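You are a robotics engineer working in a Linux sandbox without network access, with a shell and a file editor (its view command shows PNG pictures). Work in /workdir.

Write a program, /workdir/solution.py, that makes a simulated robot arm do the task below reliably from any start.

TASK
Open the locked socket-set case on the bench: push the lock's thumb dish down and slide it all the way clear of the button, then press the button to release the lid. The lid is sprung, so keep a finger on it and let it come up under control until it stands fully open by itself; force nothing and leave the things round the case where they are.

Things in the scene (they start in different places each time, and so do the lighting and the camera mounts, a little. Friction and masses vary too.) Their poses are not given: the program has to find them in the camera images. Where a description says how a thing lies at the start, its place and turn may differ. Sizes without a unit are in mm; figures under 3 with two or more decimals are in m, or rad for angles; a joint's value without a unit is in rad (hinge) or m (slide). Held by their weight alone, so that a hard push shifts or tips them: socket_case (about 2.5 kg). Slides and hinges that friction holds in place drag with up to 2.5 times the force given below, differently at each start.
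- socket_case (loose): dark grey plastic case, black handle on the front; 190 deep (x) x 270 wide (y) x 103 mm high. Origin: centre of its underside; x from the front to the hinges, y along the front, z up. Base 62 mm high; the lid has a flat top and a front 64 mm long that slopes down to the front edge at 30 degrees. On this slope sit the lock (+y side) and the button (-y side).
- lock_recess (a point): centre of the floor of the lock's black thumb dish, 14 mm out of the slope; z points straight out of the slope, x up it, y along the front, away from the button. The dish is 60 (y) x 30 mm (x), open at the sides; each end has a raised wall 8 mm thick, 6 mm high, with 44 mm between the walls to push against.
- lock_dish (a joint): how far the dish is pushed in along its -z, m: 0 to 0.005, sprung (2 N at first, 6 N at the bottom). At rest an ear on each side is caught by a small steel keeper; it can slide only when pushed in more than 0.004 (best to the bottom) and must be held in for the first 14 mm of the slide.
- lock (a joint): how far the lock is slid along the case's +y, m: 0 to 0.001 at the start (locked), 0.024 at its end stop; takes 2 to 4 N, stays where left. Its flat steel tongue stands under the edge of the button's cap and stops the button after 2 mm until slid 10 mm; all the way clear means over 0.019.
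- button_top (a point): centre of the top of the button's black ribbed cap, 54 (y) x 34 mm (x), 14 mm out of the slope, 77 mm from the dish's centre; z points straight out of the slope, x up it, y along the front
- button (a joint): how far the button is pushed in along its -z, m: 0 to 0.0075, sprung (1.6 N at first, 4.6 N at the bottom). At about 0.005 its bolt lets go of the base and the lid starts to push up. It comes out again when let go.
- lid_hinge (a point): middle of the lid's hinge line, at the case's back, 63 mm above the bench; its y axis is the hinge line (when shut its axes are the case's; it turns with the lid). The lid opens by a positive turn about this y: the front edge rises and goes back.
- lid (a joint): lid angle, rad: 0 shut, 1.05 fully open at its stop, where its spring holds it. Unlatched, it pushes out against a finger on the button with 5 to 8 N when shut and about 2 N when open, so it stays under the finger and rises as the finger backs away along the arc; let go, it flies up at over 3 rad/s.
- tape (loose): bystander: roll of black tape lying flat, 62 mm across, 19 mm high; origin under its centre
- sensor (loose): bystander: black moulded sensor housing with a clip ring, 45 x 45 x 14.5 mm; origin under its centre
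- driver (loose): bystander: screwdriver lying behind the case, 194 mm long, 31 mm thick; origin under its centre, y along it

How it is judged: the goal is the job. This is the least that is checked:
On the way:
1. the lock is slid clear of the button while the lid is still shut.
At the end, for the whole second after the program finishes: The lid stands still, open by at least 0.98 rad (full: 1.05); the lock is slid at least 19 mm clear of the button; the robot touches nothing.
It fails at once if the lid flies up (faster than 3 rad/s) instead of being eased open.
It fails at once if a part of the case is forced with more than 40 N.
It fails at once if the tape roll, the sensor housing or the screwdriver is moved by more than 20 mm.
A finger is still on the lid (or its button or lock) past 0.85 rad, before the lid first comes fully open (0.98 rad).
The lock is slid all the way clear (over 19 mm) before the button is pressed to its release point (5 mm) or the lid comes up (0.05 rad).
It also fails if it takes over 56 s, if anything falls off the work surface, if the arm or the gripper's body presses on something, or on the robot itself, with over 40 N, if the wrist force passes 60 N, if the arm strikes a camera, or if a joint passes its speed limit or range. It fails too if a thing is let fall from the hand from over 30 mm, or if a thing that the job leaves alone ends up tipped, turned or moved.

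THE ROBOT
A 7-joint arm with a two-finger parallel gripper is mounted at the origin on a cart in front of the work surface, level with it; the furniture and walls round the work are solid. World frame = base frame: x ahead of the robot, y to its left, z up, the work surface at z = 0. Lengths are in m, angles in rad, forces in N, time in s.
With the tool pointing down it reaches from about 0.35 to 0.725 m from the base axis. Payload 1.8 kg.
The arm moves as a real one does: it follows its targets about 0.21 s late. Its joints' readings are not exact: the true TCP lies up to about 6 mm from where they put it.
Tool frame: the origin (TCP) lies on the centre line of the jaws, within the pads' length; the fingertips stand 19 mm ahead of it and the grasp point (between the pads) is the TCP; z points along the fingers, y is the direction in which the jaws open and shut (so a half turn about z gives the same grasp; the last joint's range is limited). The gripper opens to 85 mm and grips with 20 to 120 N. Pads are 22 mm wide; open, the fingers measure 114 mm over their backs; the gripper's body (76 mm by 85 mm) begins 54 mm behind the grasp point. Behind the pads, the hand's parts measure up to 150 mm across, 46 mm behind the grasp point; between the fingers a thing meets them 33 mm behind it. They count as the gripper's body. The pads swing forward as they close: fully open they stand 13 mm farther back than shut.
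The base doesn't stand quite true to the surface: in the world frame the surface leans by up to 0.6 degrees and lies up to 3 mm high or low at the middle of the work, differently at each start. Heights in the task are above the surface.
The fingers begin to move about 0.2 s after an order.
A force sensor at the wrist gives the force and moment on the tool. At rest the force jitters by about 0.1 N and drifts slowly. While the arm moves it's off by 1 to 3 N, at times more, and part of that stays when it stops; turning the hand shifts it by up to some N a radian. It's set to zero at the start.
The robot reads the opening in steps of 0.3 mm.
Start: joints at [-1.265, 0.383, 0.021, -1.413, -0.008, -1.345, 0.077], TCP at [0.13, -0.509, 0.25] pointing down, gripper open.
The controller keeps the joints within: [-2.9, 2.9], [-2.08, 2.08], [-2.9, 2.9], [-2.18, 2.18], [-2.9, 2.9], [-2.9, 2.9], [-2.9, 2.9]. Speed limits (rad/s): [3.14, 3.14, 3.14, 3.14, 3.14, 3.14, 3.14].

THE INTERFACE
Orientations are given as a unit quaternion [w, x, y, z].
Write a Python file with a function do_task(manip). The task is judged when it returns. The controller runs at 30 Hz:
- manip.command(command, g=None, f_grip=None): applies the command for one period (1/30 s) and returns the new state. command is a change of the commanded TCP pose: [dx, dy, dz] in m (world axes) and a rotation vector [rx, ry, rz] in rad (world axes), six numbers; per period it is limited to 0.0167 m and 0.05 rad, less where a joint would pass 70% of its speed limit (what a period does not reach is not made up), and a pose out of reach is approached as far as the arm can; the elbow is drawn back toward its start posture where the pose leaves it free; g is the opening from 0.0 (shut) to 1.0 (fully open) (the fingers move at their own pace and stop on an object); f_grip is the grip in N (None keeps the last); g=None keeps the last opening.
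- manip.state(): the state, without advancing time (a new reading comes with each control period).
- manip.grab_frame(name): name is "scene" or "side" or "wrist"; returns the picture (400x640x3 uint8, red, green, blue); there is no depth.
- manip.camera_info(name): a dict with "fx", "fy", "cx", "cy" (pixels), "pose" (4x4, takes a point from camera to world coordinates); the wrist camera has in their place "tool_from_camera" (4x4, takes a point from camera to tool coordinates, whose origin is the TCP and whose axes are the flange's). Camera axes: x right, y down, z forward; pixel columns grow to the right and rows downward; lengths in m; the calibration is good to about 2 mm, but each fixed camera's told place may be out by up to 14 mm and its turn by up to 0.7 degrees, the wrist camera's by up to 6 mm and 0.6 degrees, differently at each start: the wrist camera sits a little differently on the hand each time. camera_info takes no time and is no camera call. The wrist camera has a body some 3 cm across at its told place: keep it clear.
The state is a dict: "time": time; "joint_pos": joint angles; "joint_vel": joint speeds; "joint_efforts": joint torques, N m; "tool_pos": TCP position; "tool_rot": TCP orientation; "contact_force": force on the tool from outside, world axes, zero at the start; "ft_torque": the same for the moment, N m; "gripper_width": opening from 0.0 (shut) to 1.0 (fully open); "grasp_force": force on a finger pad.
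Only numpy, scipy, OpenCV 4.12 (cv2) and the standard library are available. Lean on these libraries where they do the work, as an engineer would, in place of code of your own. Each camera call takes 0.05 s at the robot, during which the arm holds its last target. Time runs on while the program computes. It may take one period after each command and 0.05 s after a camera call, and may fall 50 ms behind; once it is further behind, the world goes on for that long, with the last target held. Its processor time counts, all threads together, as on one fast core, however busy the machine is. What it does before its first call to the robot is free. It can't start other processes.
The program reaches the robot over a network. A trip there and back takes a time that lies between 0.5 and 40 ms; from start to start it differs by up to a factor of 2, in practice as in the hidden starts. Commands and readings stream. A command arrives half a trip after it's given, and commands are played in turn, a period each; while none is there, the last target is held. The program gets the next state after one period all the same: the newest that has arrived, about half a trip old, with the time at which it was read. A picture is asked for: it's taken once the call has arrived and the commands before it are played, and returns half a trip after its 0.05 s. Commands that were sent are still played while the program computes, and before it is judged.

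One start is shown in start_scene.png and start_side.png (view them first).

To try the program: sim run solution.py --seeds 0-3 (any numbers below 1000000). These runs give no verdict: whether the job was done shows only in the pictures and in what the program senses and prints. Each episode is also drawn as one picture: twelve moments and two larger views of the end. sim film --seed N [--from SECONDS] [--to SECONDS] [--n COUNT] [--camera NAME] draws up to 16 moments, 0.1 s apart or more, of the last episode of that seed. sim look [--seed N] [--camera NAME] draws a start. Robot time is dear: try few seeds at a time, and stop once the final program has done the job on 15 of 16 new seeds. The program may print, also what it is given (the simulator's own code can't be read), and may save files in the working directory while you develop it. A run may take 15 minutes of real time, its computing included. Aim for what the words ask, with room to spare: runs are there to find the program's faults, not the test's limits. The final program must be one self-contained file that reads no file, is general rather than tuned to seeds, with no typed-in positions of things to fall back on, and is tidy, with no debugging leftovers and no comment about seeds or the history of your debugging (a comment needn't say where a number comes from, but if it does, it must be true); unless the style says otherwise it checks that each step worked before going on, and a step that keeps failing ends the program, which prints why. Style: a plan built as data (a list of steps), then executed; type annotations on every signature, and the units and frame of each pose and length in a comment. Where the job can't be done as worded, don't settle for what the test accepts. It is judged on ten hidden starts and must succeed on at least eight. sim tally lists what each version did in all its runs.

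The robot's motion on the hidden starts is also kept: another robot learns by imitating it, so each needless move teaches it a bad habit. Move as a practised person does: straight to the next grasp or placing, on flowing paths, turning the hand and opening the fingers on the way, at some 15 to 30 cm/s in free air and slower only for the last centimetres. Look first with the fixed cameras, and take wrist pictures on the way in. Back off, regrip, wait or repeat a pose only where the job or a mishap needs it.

View /workdir/start_scene.png

View /workdir/start_side.png

```bash
cd /workdir; ls -la; sim --help; sim run --help; sim look --help; sim film --help; nproc; python3 -V
```

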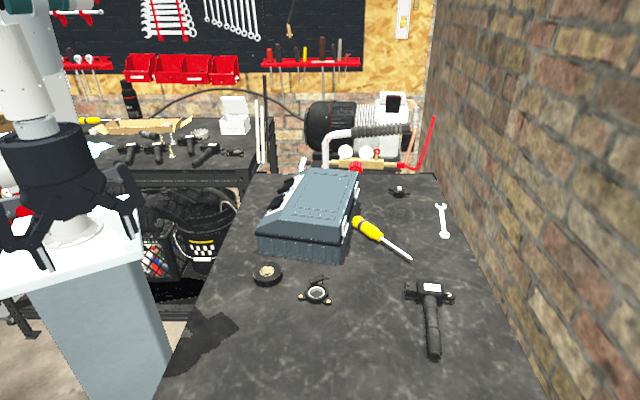

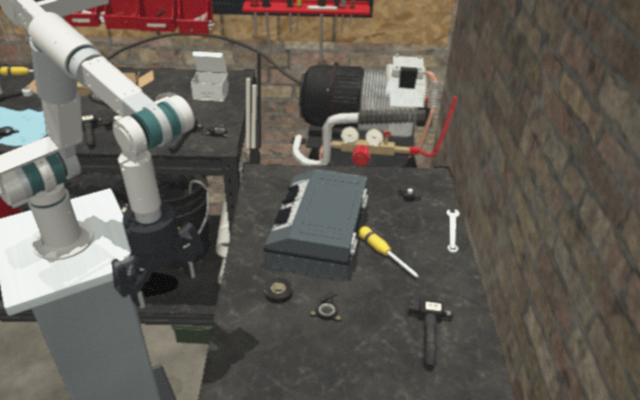

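```text
total 800
drwxr-xr-x  3 agent agent   4096 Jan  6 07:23 .
drwxr-xr-x 23 root  root    4096 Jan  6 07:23 ..
drwxr-xr-x  2 agent agent   4096 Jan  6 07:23 pics
-rw-r--r--  1 agent agent 422497 Jan  1  1970 start_scene.png
-rw-r--r--  1 agent agent 377158 Jan  1  1970 start_side.png
usage: sim [-h] {run,look,film,tally} ...

positional arguments:
  {run,look,film,tally}

options:
  -h, --help            show this help message and exit
usage: sim run [-h] [--seeds SEEDS] [--film] program

positional arguments:
  program

options:
  -h, --help     show this help message and exit
  --seeds SEEDS
  --film
usage: sim look [-h] [--seed SEED] [--camera CAMERA]

options:
  -h, --help       show this help message and exit
  --seed SEED
  --camera CAMERA
usage: sim film [-h] [--seed SEED] [--from START] [--to STOP] [--n N]
                [--camera CAMERA]

options:
  -h, --help       show this help message and exit
  --seed SEED
  --from START
  --to STOP
  --n N
  --camera CAMERA
4
Python 3.13.15
```

```bash
cd /workdir; for s in 1 2 3; do sim look --seed $s; done; sim look --seed 1 --camera wrist; ls pics; sim tally; python3 -c "import scipy,matplotlib;print(scipy.__version__)"; pip list 2>/dev/null
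```

```text
picture: /workdir/pics/look_1.png
picture: /workdir/pics/look_2.png
picture: /workdir/pics/look_3.png
picture: /workdir/pics/look_4.png
look_1.png
look_2.png
look_3.png
look_4.png
no runs yet
Traceback (most recent call last):
  File "<string>", line 1, in <module>
    import scipy,matplotlib;print(scipy.__version__)
    ^^^^^^^^^^^^^^^^^^^^^^^
ModuleNotFoundError: No module named 'matplotlib'
```

View /workdir/pics/look_1.png

View /workdir/pics/look_2.png

View /workdir/pics/look_3.png

View /workdir/pics/look_4.png

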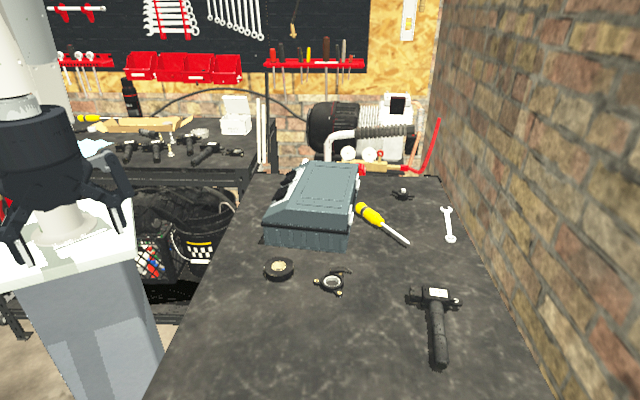

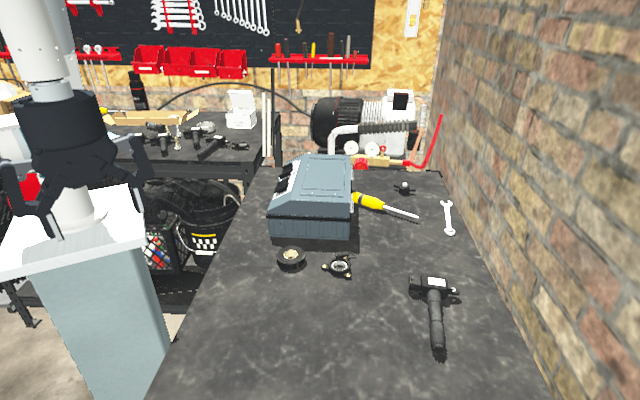

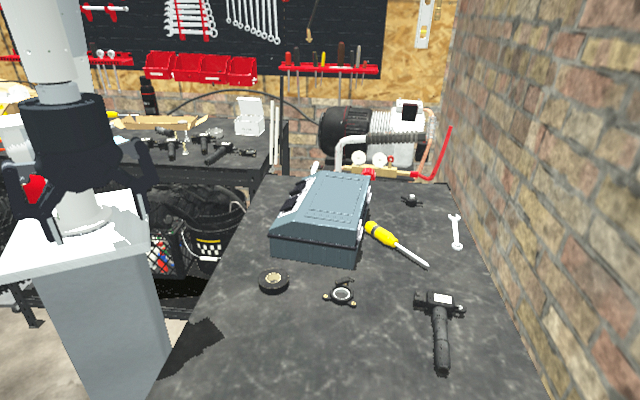

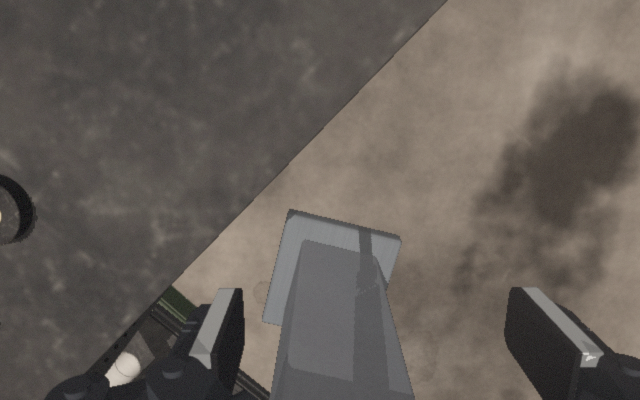

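```bash
cd /workdir; mkdir -p d; cat > p0.py <<'E'
import numpy as np, cv2, pickle, time, os
def do_task(m):
    np.set_printoptions(precision=4,suppress=True)
    s=m.state(); print(s)
    D={'s':s}
    for n in ['scene','side','wrist']:
        D[n]=(m.grab_frame(n),m.camera_info(n)); print(n,D[n][1])
    k=len([f for f in os.listdir('d') if f.startswith('p0')])
    pickle.dump(D,open('d/p0_%d.pk'%k,'wb'))
E
sim run p0.py --seeds 0; ls d pics
```

```text
seed 0: ran (1.52 s)
  peaks (forces smoothed over 0.04 s; joint_speed as a share of its limit): {'wrist_N': 0.03, 'joint_speed': 0.0}
  printed:
    {'time': 0.0, 'joint_pos': array([-1.2648,  0.3833,  0.0259, -1.4137, -0.0013, -1.3469,  0.0731]), 'joint_vel': array([-0.0023, -0.0012, -0.0019,  0.0013,  0.0038,  0.0027,  0.0004]), 'joint_efforts': array([ -0.3519, -22.1345,  -0.8986,  10.7299,  -0.4064,   0.0184,
             0.0397]), 'tool_pos': array([ 0.1342, -0.507 ,  0.2498]), 'tool_rot': array([-0.0041,  0.7921, -0.6104,  0.0014]), 'contact_force': array([0., 0., 0.]), 'ft_torque': array([-0.0016, -0.001 , -0.0024]), 'grasp_force': 0.0, 'gripper_width': 1.0008196721311475}
    scene {'fx': 357.33049332751006, 'fy': 357.33049332751006, 'cx': 322.1994872656046, 'cy': 199.02195023970927, 'pose': array([[ 0.8899, -0.2476,  0.3831,  0.2156],
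           [-0.4547, -0.4143,  0.7884, -0.9764],
           [-0.0365, -0.8758, -0.4813,  0.4986],
           [ 0.    ,  0.    ,  0.    ,  1.    ]])}
    side {'fx': 569.579132413501, 'fy': 569.579132413501, 'cx': 319.8783914465791, 'cy': 204.59162724796025, 'pose': array([[ 0.8431, -0.3576,  0.4016,  0.0136],
           [-0.537 , -0.5201,  0.6642, -1.1782],
           [-0.0286, -0.7757, -0.6305,  0.9101],
           [ 0.    ,  0.    ,  0.    ,  1.    ]])}
    wrist {'fx': 445.0435172345397, 'fy': 445.0435172345397, 'cx': 318.45101954869637, 'cy': 202.3215597614815, 'tool_from_camera': array([[ 0.0013, -0.9573, -0.289 ,  0.0725],
           [ 1.    ,  0.001 ,  0.0013, -0.0226],
           [-0.0009, -0.289 ,  0.9573, -0.1234],
           [ 0.    ,  0.    ,  0.    ,  1.    ]])}
1 run
d:
p0_0.pk

pics:
look_1.png
look_2.png
look_3.png
look_4.png
```

```bash
cd /workdir; cat > v.py <<'E'
import pickle,cv2,numpy as np
D=pickle.load(open('d/p0_0.pk','rb'))
a=D['scene'][0][140:320,220:420];b=D['side'][0][150:330,230:430]
cv2.imwrite('pics/v.png',cv2.resize(np.hstack([a,b])[...,::-1],None,fx=4,fy=4,interpolation=cv2.INTER_CUBIC))
def bp(n,u,v,z):
    c=D[n][1];T=c['pose'];d=T[:3,:3]@[(u-c['cx'])/c['fx'],(v-c['cy'])/c['fy'],1];return T[:3,3]+d*(z-T[2,3])/d[2]
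for p in [(258,254,0),(342,264,0),(359,172,.103),(311,168,.103),(338,228,.103),(277,222,.103)]: print(bp('scene',*p))
E
python3 v.py
```

View /workdir/pics/v.png

```text
[ 0.3670083  -0.31661288  0.        ]
[ 0.51617689 -0.44252174  0.        ]
[ 0.6817311  -0.24614817  0.103     ]
[ 0.58436668 -0.15523935  0.103     ]
[ 0.50295112 -0.45156075  0.103     ]
[ 0.40455364 -0.36816997  0.103     ]
```

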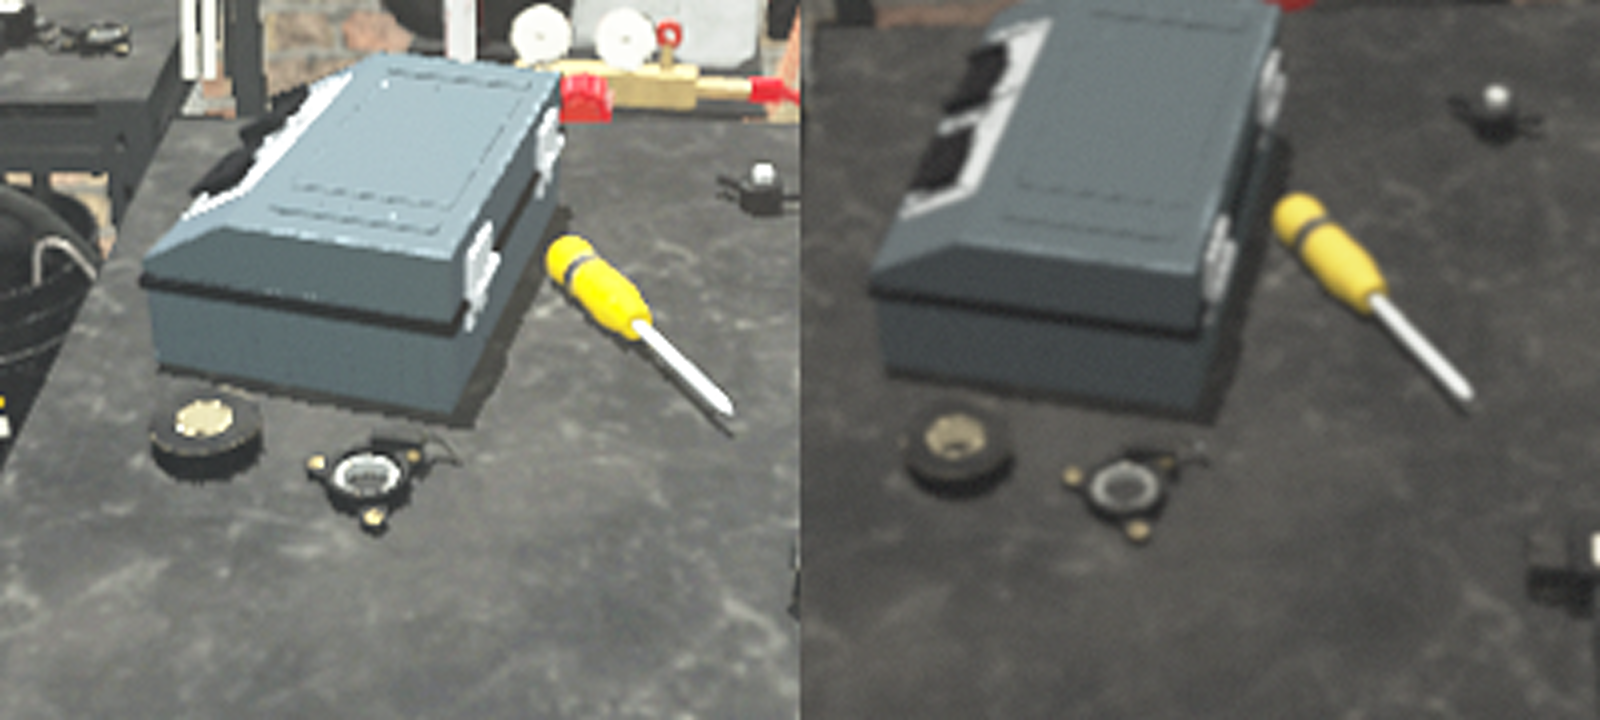

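```bash
cd /workdir; cat > lib.py <<'E'
import numpy as np, cv2
from scipy.spatial.transform import Rotation as Rot
from scipy.optimize import minimize
PROF=[(-.095,0),(.095,0),(.095,.103),(-.0396,.103),(-.095,.071)]
HULL=np.array([(x,y,z) for x,z in PROF for y in(-.135,.135)])
def mask(img):
    f=cv2.GaussianBlur(img.astype(np.float32),(0,0),1.0)
    r,g,b=f[...,0],f[...,1],f[...,2]
    c=(b-r)/(b+r+10)
    return ((c>0.045)&(c<0.25)&(g>r)&(b>25)&(g-r>0.4*(b-r))).astype(np.uint8),c
def proj(P,T,c):
    Q=(P-T[:3,3])@T[:3,:3]
    return Q[:,:2]/Q[:,2:]*[c['fx'],c['fy']]+[c['cx'],c['cy']]
def cw(p,P): return Rot.from_euler('z',p[2]).apply(P)+[p[0],p[1],0]
def coarse(views):
    ms=[]
    for img,c in views:
        m=mask(img)[0]; m=cv2.morphologyEx(m,cv2.MORPH_OPEN,np.ones((3,3)));m=cv2.morphologyEx(m,cv2.MORPH_CLOSE,np.ones((7,7)))
        n,l,st,ce=cv2.connectedComponentsWithStats(m)
        best=None
        for i in np.argsort(-st[1:,4])+1:
            T=c['pose'];d=T[:3,:3]@[(ce[i,0]-c['cx'])/c['fx'],(ce[i,1]-c['cy'])/c['fy'],1];p=T[:3,3]+d*(.07-T[2,3])/d[2]
            if d[2]<0 and .35<np.hypot(*p[:2])<.85: best=i;break
        h=cv2.convexHull(cv2.findNonZero((l==best).astype(np.uint8))).astype(np.float32)
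        ms.append((h,c,p))
    def cost(q):
        s=0
        for h,c,_ in ms:
            g=cv2.convexHull(proj(cw(q,HULL),c['pose'],c).astype(np.float32))
            i=cv2.intersectConvexConvex(h,g)[0]; s+=i/(cv2.contourArea(h)+cv2.contourArea(g)-i)
        return -s/len(ms)
    p=np.mean([m[2] for m in ms],0);a=np.arctan2(p[1],p[0])
    rs=[minimize(cost,q,method='Nelder-Mead',options=dict(initial_simplex=q+np.vstack([[0,0,0],np.diag([.02,.02,.2])]),xatol=5e-4,fatol=1e-3)) for q in [np.array([p[0],p[1],a+d]) for d in(-.5,0,.5)]]
    r=min(rs,key=lambda r:r.fun);return r.x,-r.fun
def quat(s): q=s['tool_rot'];return Rot.from_quat([q[1],q[2],q[3],q[0]])
class Arm:
    def __init__(s,m):
        s.m=m;s.s=m.state();s.p=np.array(s.s['tool_pos']);s.R=quat(s.s);s.log=[];s.tag=''
    def step(s,p,R=None,g=None):
        R=s.R if R is None else R
        s.s=s.m.command(np.r_[p-s.p,(R*s.R.inv()).as_rotvec()],g);s.p=np.array(p);s.R=R
        s.log.append((s.tag,s.p,R.as_quat(),s.s));return s.s
    def move(s,p,R,T,g=None):
        p0,R0=s.p,s.R;w=(R*R0.inv()).as_rotvec();n=int(T*30)
        for i in range(1,n+1):
            t=i/n;u=t*t*(3-2*t);s.step(p0+u*(p-p0),Rot.from_rotvec(u*w)*R0,g)
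    def hold(s,T):
        for i in range(int(T*30)): s.step(s.p)
E
cat > p1b.py <<'E'
import pickle,os
def do_task(m):
    np.set_printoptions(precision=4,suppress=True)
    D={'fix':[(m.grab_frame(n),m.camera_info(n)) for n in['scene','side']],'wi':m.camera_info('wrist'),'w':[]}
    q,iou=coarse(D['fix']);print(q,iou);D['q']=q
    a=Arm(m);C=Rot.from_euler('z',q[2]);S=C*Rot.from_euler('y',-30,degrees=True)
    mid=cw(q,np.array([-.0743,0,.099]))
    Rt=S*Rot.from_euler('x',np.pi)
    for d,T in [((0,0,.16),2.5),((0,0,.10),1),((0,.04,.05),1),((0,-.04,.05),1)]:
        a.move(mid+S.apply(d),Rt,T,0.0);a.hold(.5);D['w'].append((m.grab_frame('wrist'),m.state()));print(a.p,a.s['tool_pos'],a.s['joint_pos'],a.s['contact_force'])
    a.move(mid+[0,0,.1]+C.apply([-.03,0,0]),C*Rot.from_euler('x',np.pi),1.5);a.hold(.5);D['w'].append((m.grab_frame('wrist'),m.state()))
    D['side2']=m.grab_frame('scene')
    D['log']=a.log
    k=len([f for f in os.listdir('d') if f.startswith('p1')])
    pickle.dump(D,open('d/p1_%d.pk'%k,'wb'))
E
cat lib.py p1b.py > p1.py
python3 - <<'E'
from lib import *
import pickle,time
D=pickle.load(open('d/p0_0.pk','rb'));t=time.time();print(coarse([D['scene'],D['side']]),time.time()-t)
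print(coarse([D['scene']]),coarse([D['side']]))
cv2.imwrite('pics/v.png',np.hstack([mask(D[n][0])[0]*255 for n in['scene','side']]))
E
```

View /workdir/pics/v.png

```text
(array([ 0.56302519, -0.19610142, -0.78008306]), np.float64(0.7318344613034642)) 0.1150979995727539
(array([ 0.56293172, -0.19646446, -0.78472774]), np.float64(0.9618382083890169)) (array([ 0.61706619, -0.13862175, -0.60513586]), np.float64(0.5830019715582094))
```

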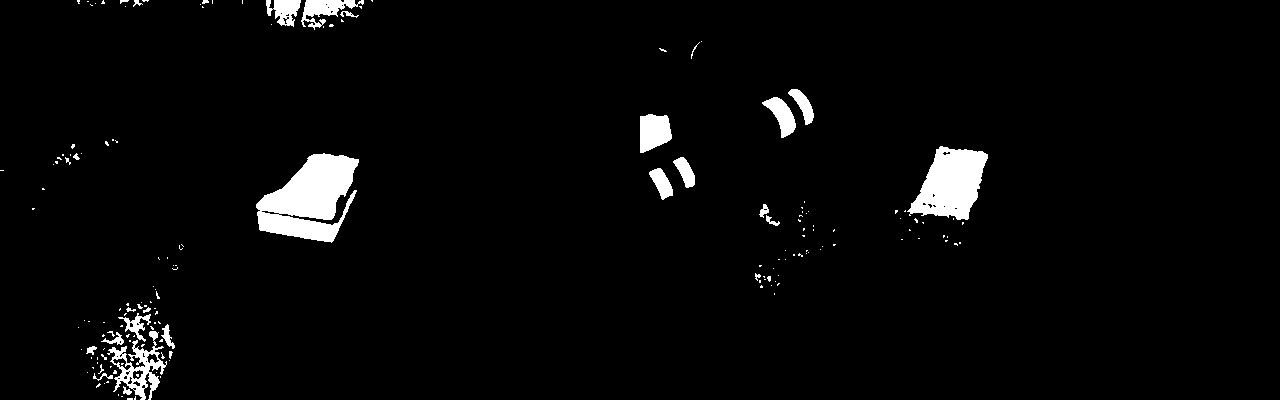

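```bash
cd /workdir; sed -i "s/coarse(D\['fix'\])/coarse(D['fix'][:1])/" p1b.py; cat lib.py p1b.py > p1.py; sim run p1.py --seeds 0; python3 - <<'E'
import pickle,cv2,numpy as np
D=pickle.load(open('d/p1_0.pk','rb'));I=[w[0] for w in D['w']]+[D['side2']]
cv2.imwrite('pics/v.png',np.vstack([np.hstack(I[i:i+2]) for i in(0,2,4)])[...,::-1])
E
```

View /workdir/pics/v.png

```text
seed 0: ran (11.4 s)
  peaks (forces smoothed over 0.04 s; joint_speed as a share of its limit): {'wrist_N': 1.09, 'joint_speed': 0.3}
  printed:
    [ 0.5629 -0.1965 -0.7847] 0.9618382083890169
    [ 0.4538 -0.0874  0.2376] [ 0.4493 -0.0888  0.2378] [-0.234  -0.007   0.3745 -2.1077 -0.5929 -0.8055  1.3045] [-1.0632 -0.2493 -1.5354]
    [ 0.475  -0.1086  0.1856] [ 0.4691 -0.1103  0.1845] [-0.0561  0.139   0.127  -2.1239 -0.7175 -0.6534  1.3907] [-1.4913 -0.4262 -1.282 ]
    [ 0.5209 -0.098   0.1423] [ 0.5171 -0.0996  0.143 ] [ 0.0956  0.3179 -0.0277 -2.0395 -0.7767 -0.5675  1.486 ] [-1.4146 -0.2375 -1.4645]
    [ 0.4644 -0.1546  0.1423] [ 0.4604 -0.1561  0.1433] [ 0.1323  0.2543 -0.2327 -2.1506 -0.7187 -0.4319  1.326 ] [-0.7852 -0.2788 -0.9716]
seed 0 drawn, picture: /workdir/pics/film_2_0.png
1 run
```

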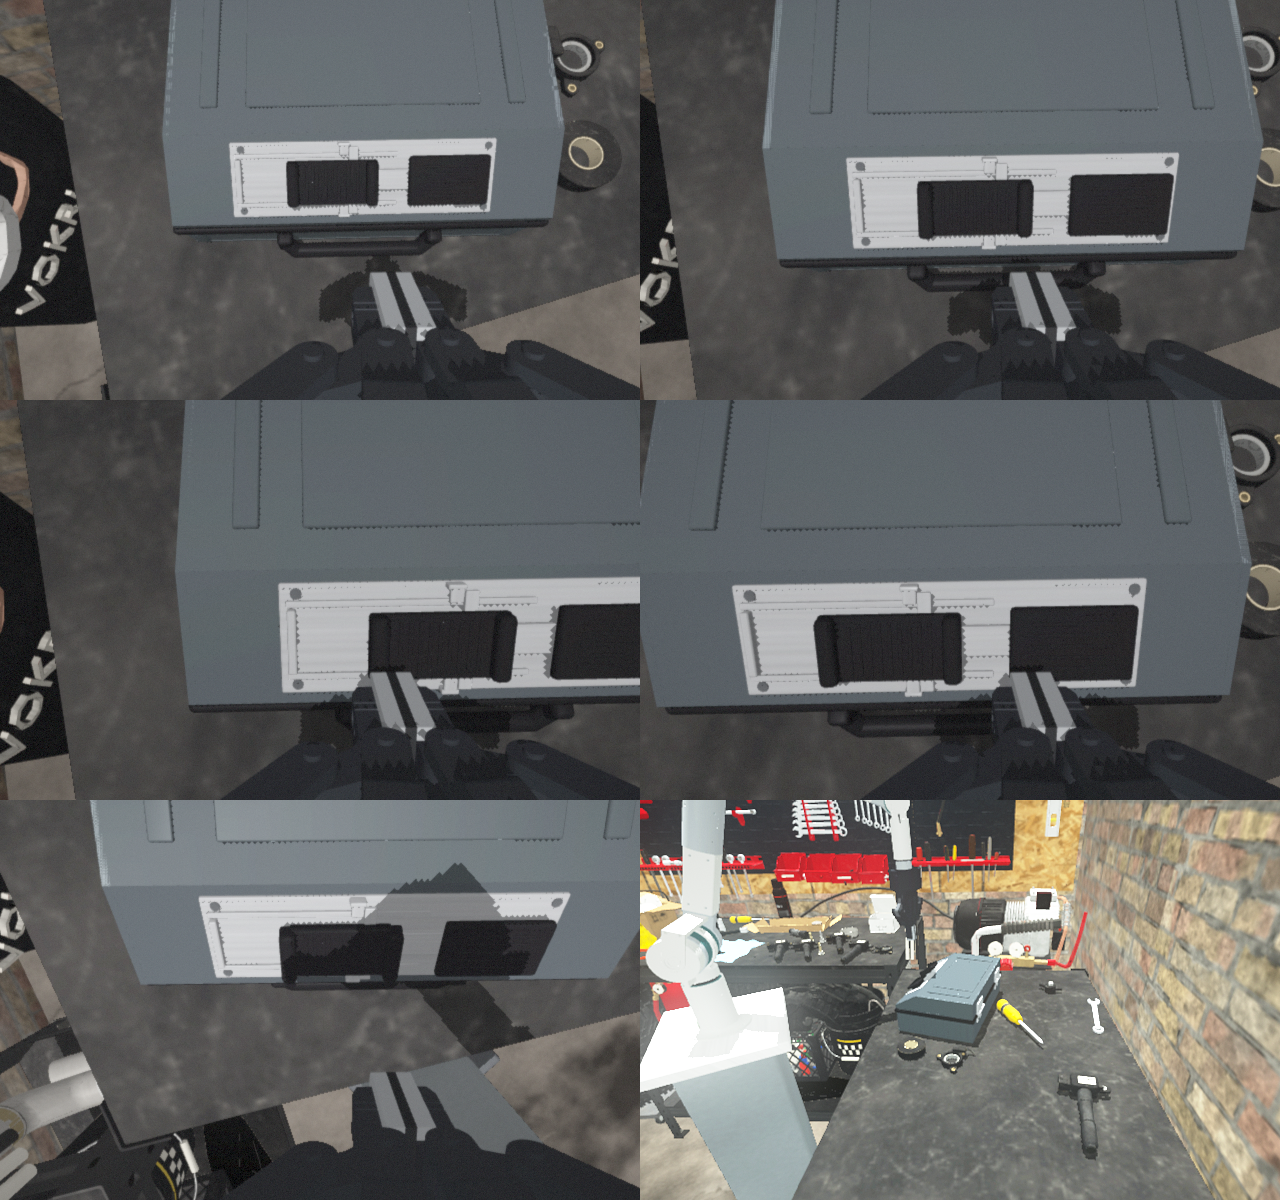

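```bash
cd /workdir; python3 - <<'E'
from lib import *
import pickle
np.set_printoptions(precision=4,suppress=True,linewidth=200)
D=pickle.load(open('d/p1_0.pk','rb'))
for t,p,R,s in D['log'][:100:3]+D['log'][100::8]: print(round(s['time'],2),p,(s['tool_pos']-p)*1e3,np.degrees((quat(s)*Rot.from_quat(R).inv()).as_rotvec()).round(2),s['contact_force'].round(1),round(s['gripper_width'],2))
I=D['w'][3][0]
cv2.imwrite('pics/v.png',cv2.resize(I[160:380,80:520,::-1],None,fx=3.6,fy=3.6,interpolation=cv2.INTER_CUBIC))
E
```

View /workdir/pics/v.png

View /workdir/pics/film_2_0.png

```text
0.17 [ 0.1343 -0.5068  0.2498] [-0.1985 -0.2236  0.0068] [ 0.02  0.01 -0.02] [0.1 0.  0.1] 1.0
0.27 [ 0.1368 -0.5036  0.2497] [-2.6576 -3.4463  0.1341] [ 0.22  0.12 -0.25] [-0.  -0.2 -0.1] 1.0
0.37 [ 0.142  -0.4968  0.2495] [ -7.72   -10.5725   1.3981] [ 0.46  0.31 -0.79] [-0.4  0.9  0.3] 0.99
0.47 [ 0.1497 -0.4867  0.2493] [-15.761  -20.873    2.6788] [ 0.33  0.73 -1.51] [-0.8 -0.6  0. ] 0.84
0.57 [ 0.1596 -0.4736  0.2489] [-21.1788 -26.4163   2.2307] [ 0.98  1.01 -2.07] [-0.1  0.6 -1.6] 0.68
0.67 [ 0.1716 -0.4579  0.2484] [-26.4386 -32.3121   2.3014] [ 1.45  1.35 -2.5 ] [-0.6  0.3  0.4] 0.5
0.77 [ 0.1853 -0.4399  0.2479] [-31.448  -37.1511   2.6091] [ 2.01  1.62 -2.99] [-2.1 -0.9  1.4] 0.32
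0.87 [ 0.2005 -0.4199  0.2473] [-35.9711 -42.5464   3.0047] [ 2.3   1.87 -3.41] [-0.9 -1.  -1. ] 0.13
0.97 [ 0.217  -0.3983  0.2467] [-38.7327 -46.8837   3.2945] [ 2.59  1.95 -3.77] [-1.9 -1.2 -1.3] 0.0
1.07 [ 0.2345 -0.3753  0.246 ] [-40.9167 -50.4473   3.534 ] [ 2.85  1.98 -4.1 ] [-0.7  1.9 -0.3] 0.0
1.17 [ 0.2528 -0.3513  0.2453] [-42.8791 -53.3987   3.6969] [ 3.05  2.07 -4.37] [ 0.2 -0.4 -1.3] 0.0
1.27 [ 0.2717 -0.3265  0.2446] [-44.3502 -55.5998   3.8191] [ 3.21  2.11 -4.61] [-1.2  0.3 -0.6] 0.0
1.37 [ 0.2908 -0.3014  0.2438] [-45.3284 -57.073    3.8898] [ 3.33  2.12 -4.83] [-0.8  2.5 -1.5] 0.0
1.47 [ 0.3099 -0.2763  0.2431] [-45.8292 -57.8387   3.8799] [ 3.42  2.1  -5.01] [-0.3 -0.2 -1. ] 0.0
1.57 [ 0.3289 -0.2514  0.2424] [-45.7324 -57.7262   3.7793] [ 3.48  2.05 -5.13] [-1.6  0.  -0.5] 0.0
1.67 [ 0.3474 -0.2271  0.2417] [-44.7891 -56.4493   3.6495] [ 3.51  1.98 -5.13] [ 0.4 -1.2 -0.3] 0.0
1.77 [ 0.3652 -0.2038  0.241 ] [-42.9417 -53.6034   3.3542] [ 3.58  1.85 -4.96] [-0.8  2.8 -1.8] 0.0
1.87 [ 0.382  -0.1816  0.2403] [-42.1428 -52.1565   3.2968] [ 3.37  1.84 -4.83] [ 0.1 -0.6 -0.5] 0.0
1.97 [ 0.3977 -0.161   0.2397] [-40.331  -48.9288   2.9153] [ 3.29  1.73 -4.67] [ 0.6 -1.3 -1.2] 0.0
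2.07 [ 0.4119 -0.1423  0.2392] [-38.0922 -45.4134   2.6995] [ 3.11  1.59 -4.47] [-0.3 -0.9 -1.6] 0.0
2.17 [ 0.4245 -0.1258  0.2387] [-35.2435 -41.0509   3.7262] [ 2.78  1.29 -4.17] [-1.5 -0.1 -1.4] 0.0
2.27 [ 0.4351 -0.1119  0.2383] [-31.9275 -35.7973   3.7319] [ 2.54  1.06 -3.87] [-1.   0.8 -0.2] 0.0
2.37 [ 0.4436 -0.1007  0.238 ] [-27.7875 -29.9362   3.6397] [ 2.21  0.82 -3.46] [-1.6  0.2 -1.6] 0.0
2.47 [ 0.4497 -0.0928  0.2377] [-23.1644 -23.3054   3.3242] [ 1.84  0.56 -2.99] [-0.8  0.4 -0.9] 0.0
2.57 [ 0.4531 -0.0883  0.2376] [-18.3575 -15.6852   2.1833] [ 1.47  0.33 -2.45] [-0.7 -0.3 -0.6] 0.0
2.67 [ 0.4538 -0.0874  0.2376] [-13.8978  -7.7809   0.6389] [ 0.97  0.22 -1.88] [-1.1 -0.3 -1.5] 0.0
2.77 [ 0.4538 -0.0874  0.2376] [-9.3822 -1.8862  0.1657] [ 0.48  0.11 -1.14] [-0.1  1.3 -2.1] 0.0
2.87 [ 0.4538 -0.0874  0.2376] [-6.6712 -0.8551  0.3844] [ 0.14  0.03 -0.87] [-1.2 -0.5 -1.1] 0.0
2.97 [ 0.4538 -0.0874  0.2376] [-5.3989 -0.9659  0.3305] [-0.04  0.03 -0.76] [-0.9 -0.1 -0.8] 0.0
3.07 [ 0.4538 -0.0874  0.2376] [-4.7678 -1.1559  0.256 ] [-0.11  0.04 -0.72] [-1.  -0.1 -1.3] 0.0
3.24 [ 0.4538 -0.0875  0.2374] [-4.3459 -1.4329  0.4159] [-0.18  0.05 -0.68] [-1.  -0.4 -1.3] 0.0
3.34 [ 0.4548 -0.0885  0.235 ] [-5.1276 -0.515   2.8109] [-0.2   0.04 -0.65] [-1.  -0.5 -1.3] 0.0
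3.44 [ 0.4567 -0.0904  0.2304] [-7.0048  0.8516  6.8784] [-0.28  0.11 -0.65] [-1.4 -0.3 -0.8] 0.0
3.54 [ 0.4593 -0.0929  0.2241] [-8.3067  2.5673 11.131 ] [-0.26  0.06 -0.64] [-1.  -0.3 -1.9] 0.0
3.58 [ 0.4602 -0.0939  0.2217] [-8.4415  3.1131 12.6093] [-0.26  0.01 -0.62] [-1.1 -0.5 -1.2] 0.0
3.84 [ 0.4685 -0.1022  0.2014] [-9.0446  5.2935 18.3965] [-0.22 -0.15 -0.61] [-0.7 -0.1 -1. ] 0.0
4.11 [ 0.4744 -0.108   0.1871] [-8.1659  3.113  12.5868] [-0.28  0.   -0.57] [-0.6 -0.6 -0.9] 0.0
4.38 [ 0.475  -0.1086  0.1856] [-4.5564 -0.8783  2.3344] [-0.29  0.05 -0.55] [-1.4 -0.  -1.4] 0.0
4.64 [ 0.475  -0.1086  0.1856] [-5.3673 -1.712  -0.5697] [-0.35  0.21 -0.52] [-0.8 -0.4 -1.2] 0.0
4.98 [ 0.4798 -0.1075  0.1811] [-8.838  -2.6383  4.326 ] [-0.29  0.1  -0.55] [-0.9 -0.3 -1.1] 0.0
5.25 [ 0.4957 -0.1038  0.1661] [-16.8781  -4.4672  12.4646] [-0.23  0.06 -0.58] [-1.3 -1.8 -0.7] 0.0
5.52 [ 0.5129 -0.0999  0.1499] [-17.8129  -4.7589  13.6901] [-0.25  0.05 -0.55] [-1.9 -1.2 -0.1] 0.0
5.78 [ 0.5209 -0.098   0.1423] [-10.388   -2.9225   6.5848] [-0.25  0.06 -0.53] [-0.7 -1.2 -0.8] 0.0
6.05 [ 0.5209 -0.098   0.1423] [-4.245  -1.8142  1.2552] [-0.33  0.02 -0.51] [-1.1 -0.4 -1.1] 0.0
6.39 [ 0.5208 -0.0982  0.1423] [-3.6684 -1.3695  0.5532] [-0.27  0.03 -0.57] [-1.  -0.4 -1.2] 0.0
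6.66 [ 0.5087 -0.1102  0.1423] [8.0434 8.802  0.9597] [-0.25 -0.08 -0.54] [-0.5  0.1 -1.2] 0.0
6.92 [ 0.487  -0.1319  0.1423] [14.8562 16.7928  0.1991] [-0.31  0.08 -0.46] [-1.8  0.3 -0.3] 0.0
7.19 [ 0.4686 -0.1504  0.1423] [11.6188 13.694   0.6774] [-0.32  0.06 -0.49] [-1.2 -0.  -0.2] 0.0
7.46 [ 0.4644 -0.1546  0.1423] [-1.0858 -0.8004  0.5837] [-0.3   0.07 -0.89] [-1.4  0.4 -1. ] 0.0
7.72 [ 0.4644 -0.1546  0.1423] [-3.7633 -2.1935  0.7687] [-0.26  0.01 -0.66] [-1.2 -0.1 -1.4] 0.0
8.07 [ 0.465  -0.1539  0.1436] [-4.9455 -1.0453 -0.5176] [-0.69 -0.45 -0.43] [-0.9  0.1 -1.2] 0.0
8.34 [ 0.4687 -0.149   0.1522] [-8.6162 -4.4366 -9.2435] [-3.   -2.23 -0.36] [-1.6 -0.7 -0.6] 0.0
8.61 [ 0.4747 -0.1413  0.1659] [-10.5309  -8.1181 -14.0665] [-4.89 -3.62 -0.19] [-1.3 -1.4 -2.3] 0.0
8.88 [ 0.4812 -0.133   0.1808] [-10.6436  -8.8093 -13.2204] [-5.4  -4.23 -0.03] [-1.7 -0.3 -1.9] 0.0
9.14 [ 0.4866 -0.1261  0.1931] [ -9.4082  -7.1536 -11.0632] [-4.57 -3.48  0.16] [-0.8 -0.2  0.3] 0.0
9.41 [ 0.4891 -0.1228  0.1989] [-6.9603 -3.9899 -5.5849] [-2.53 -1.52  0.31] [-1.8 -0.2  1. ] 0.0
9.68 [ 0.4891 -0.1228  0.199 ] [-4.5767 -1.2876 -0.593 ] [-0.75  0.08  0.01] [-1.3 -0.6  0.4] 0.0
9.94 [ 0.4891 -0.1228  0.199 ] [-3.769  -0.7087  0.2263] [-0.44  0.22 -0.17] [-1.4  0.  -0.1] 0.0
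```

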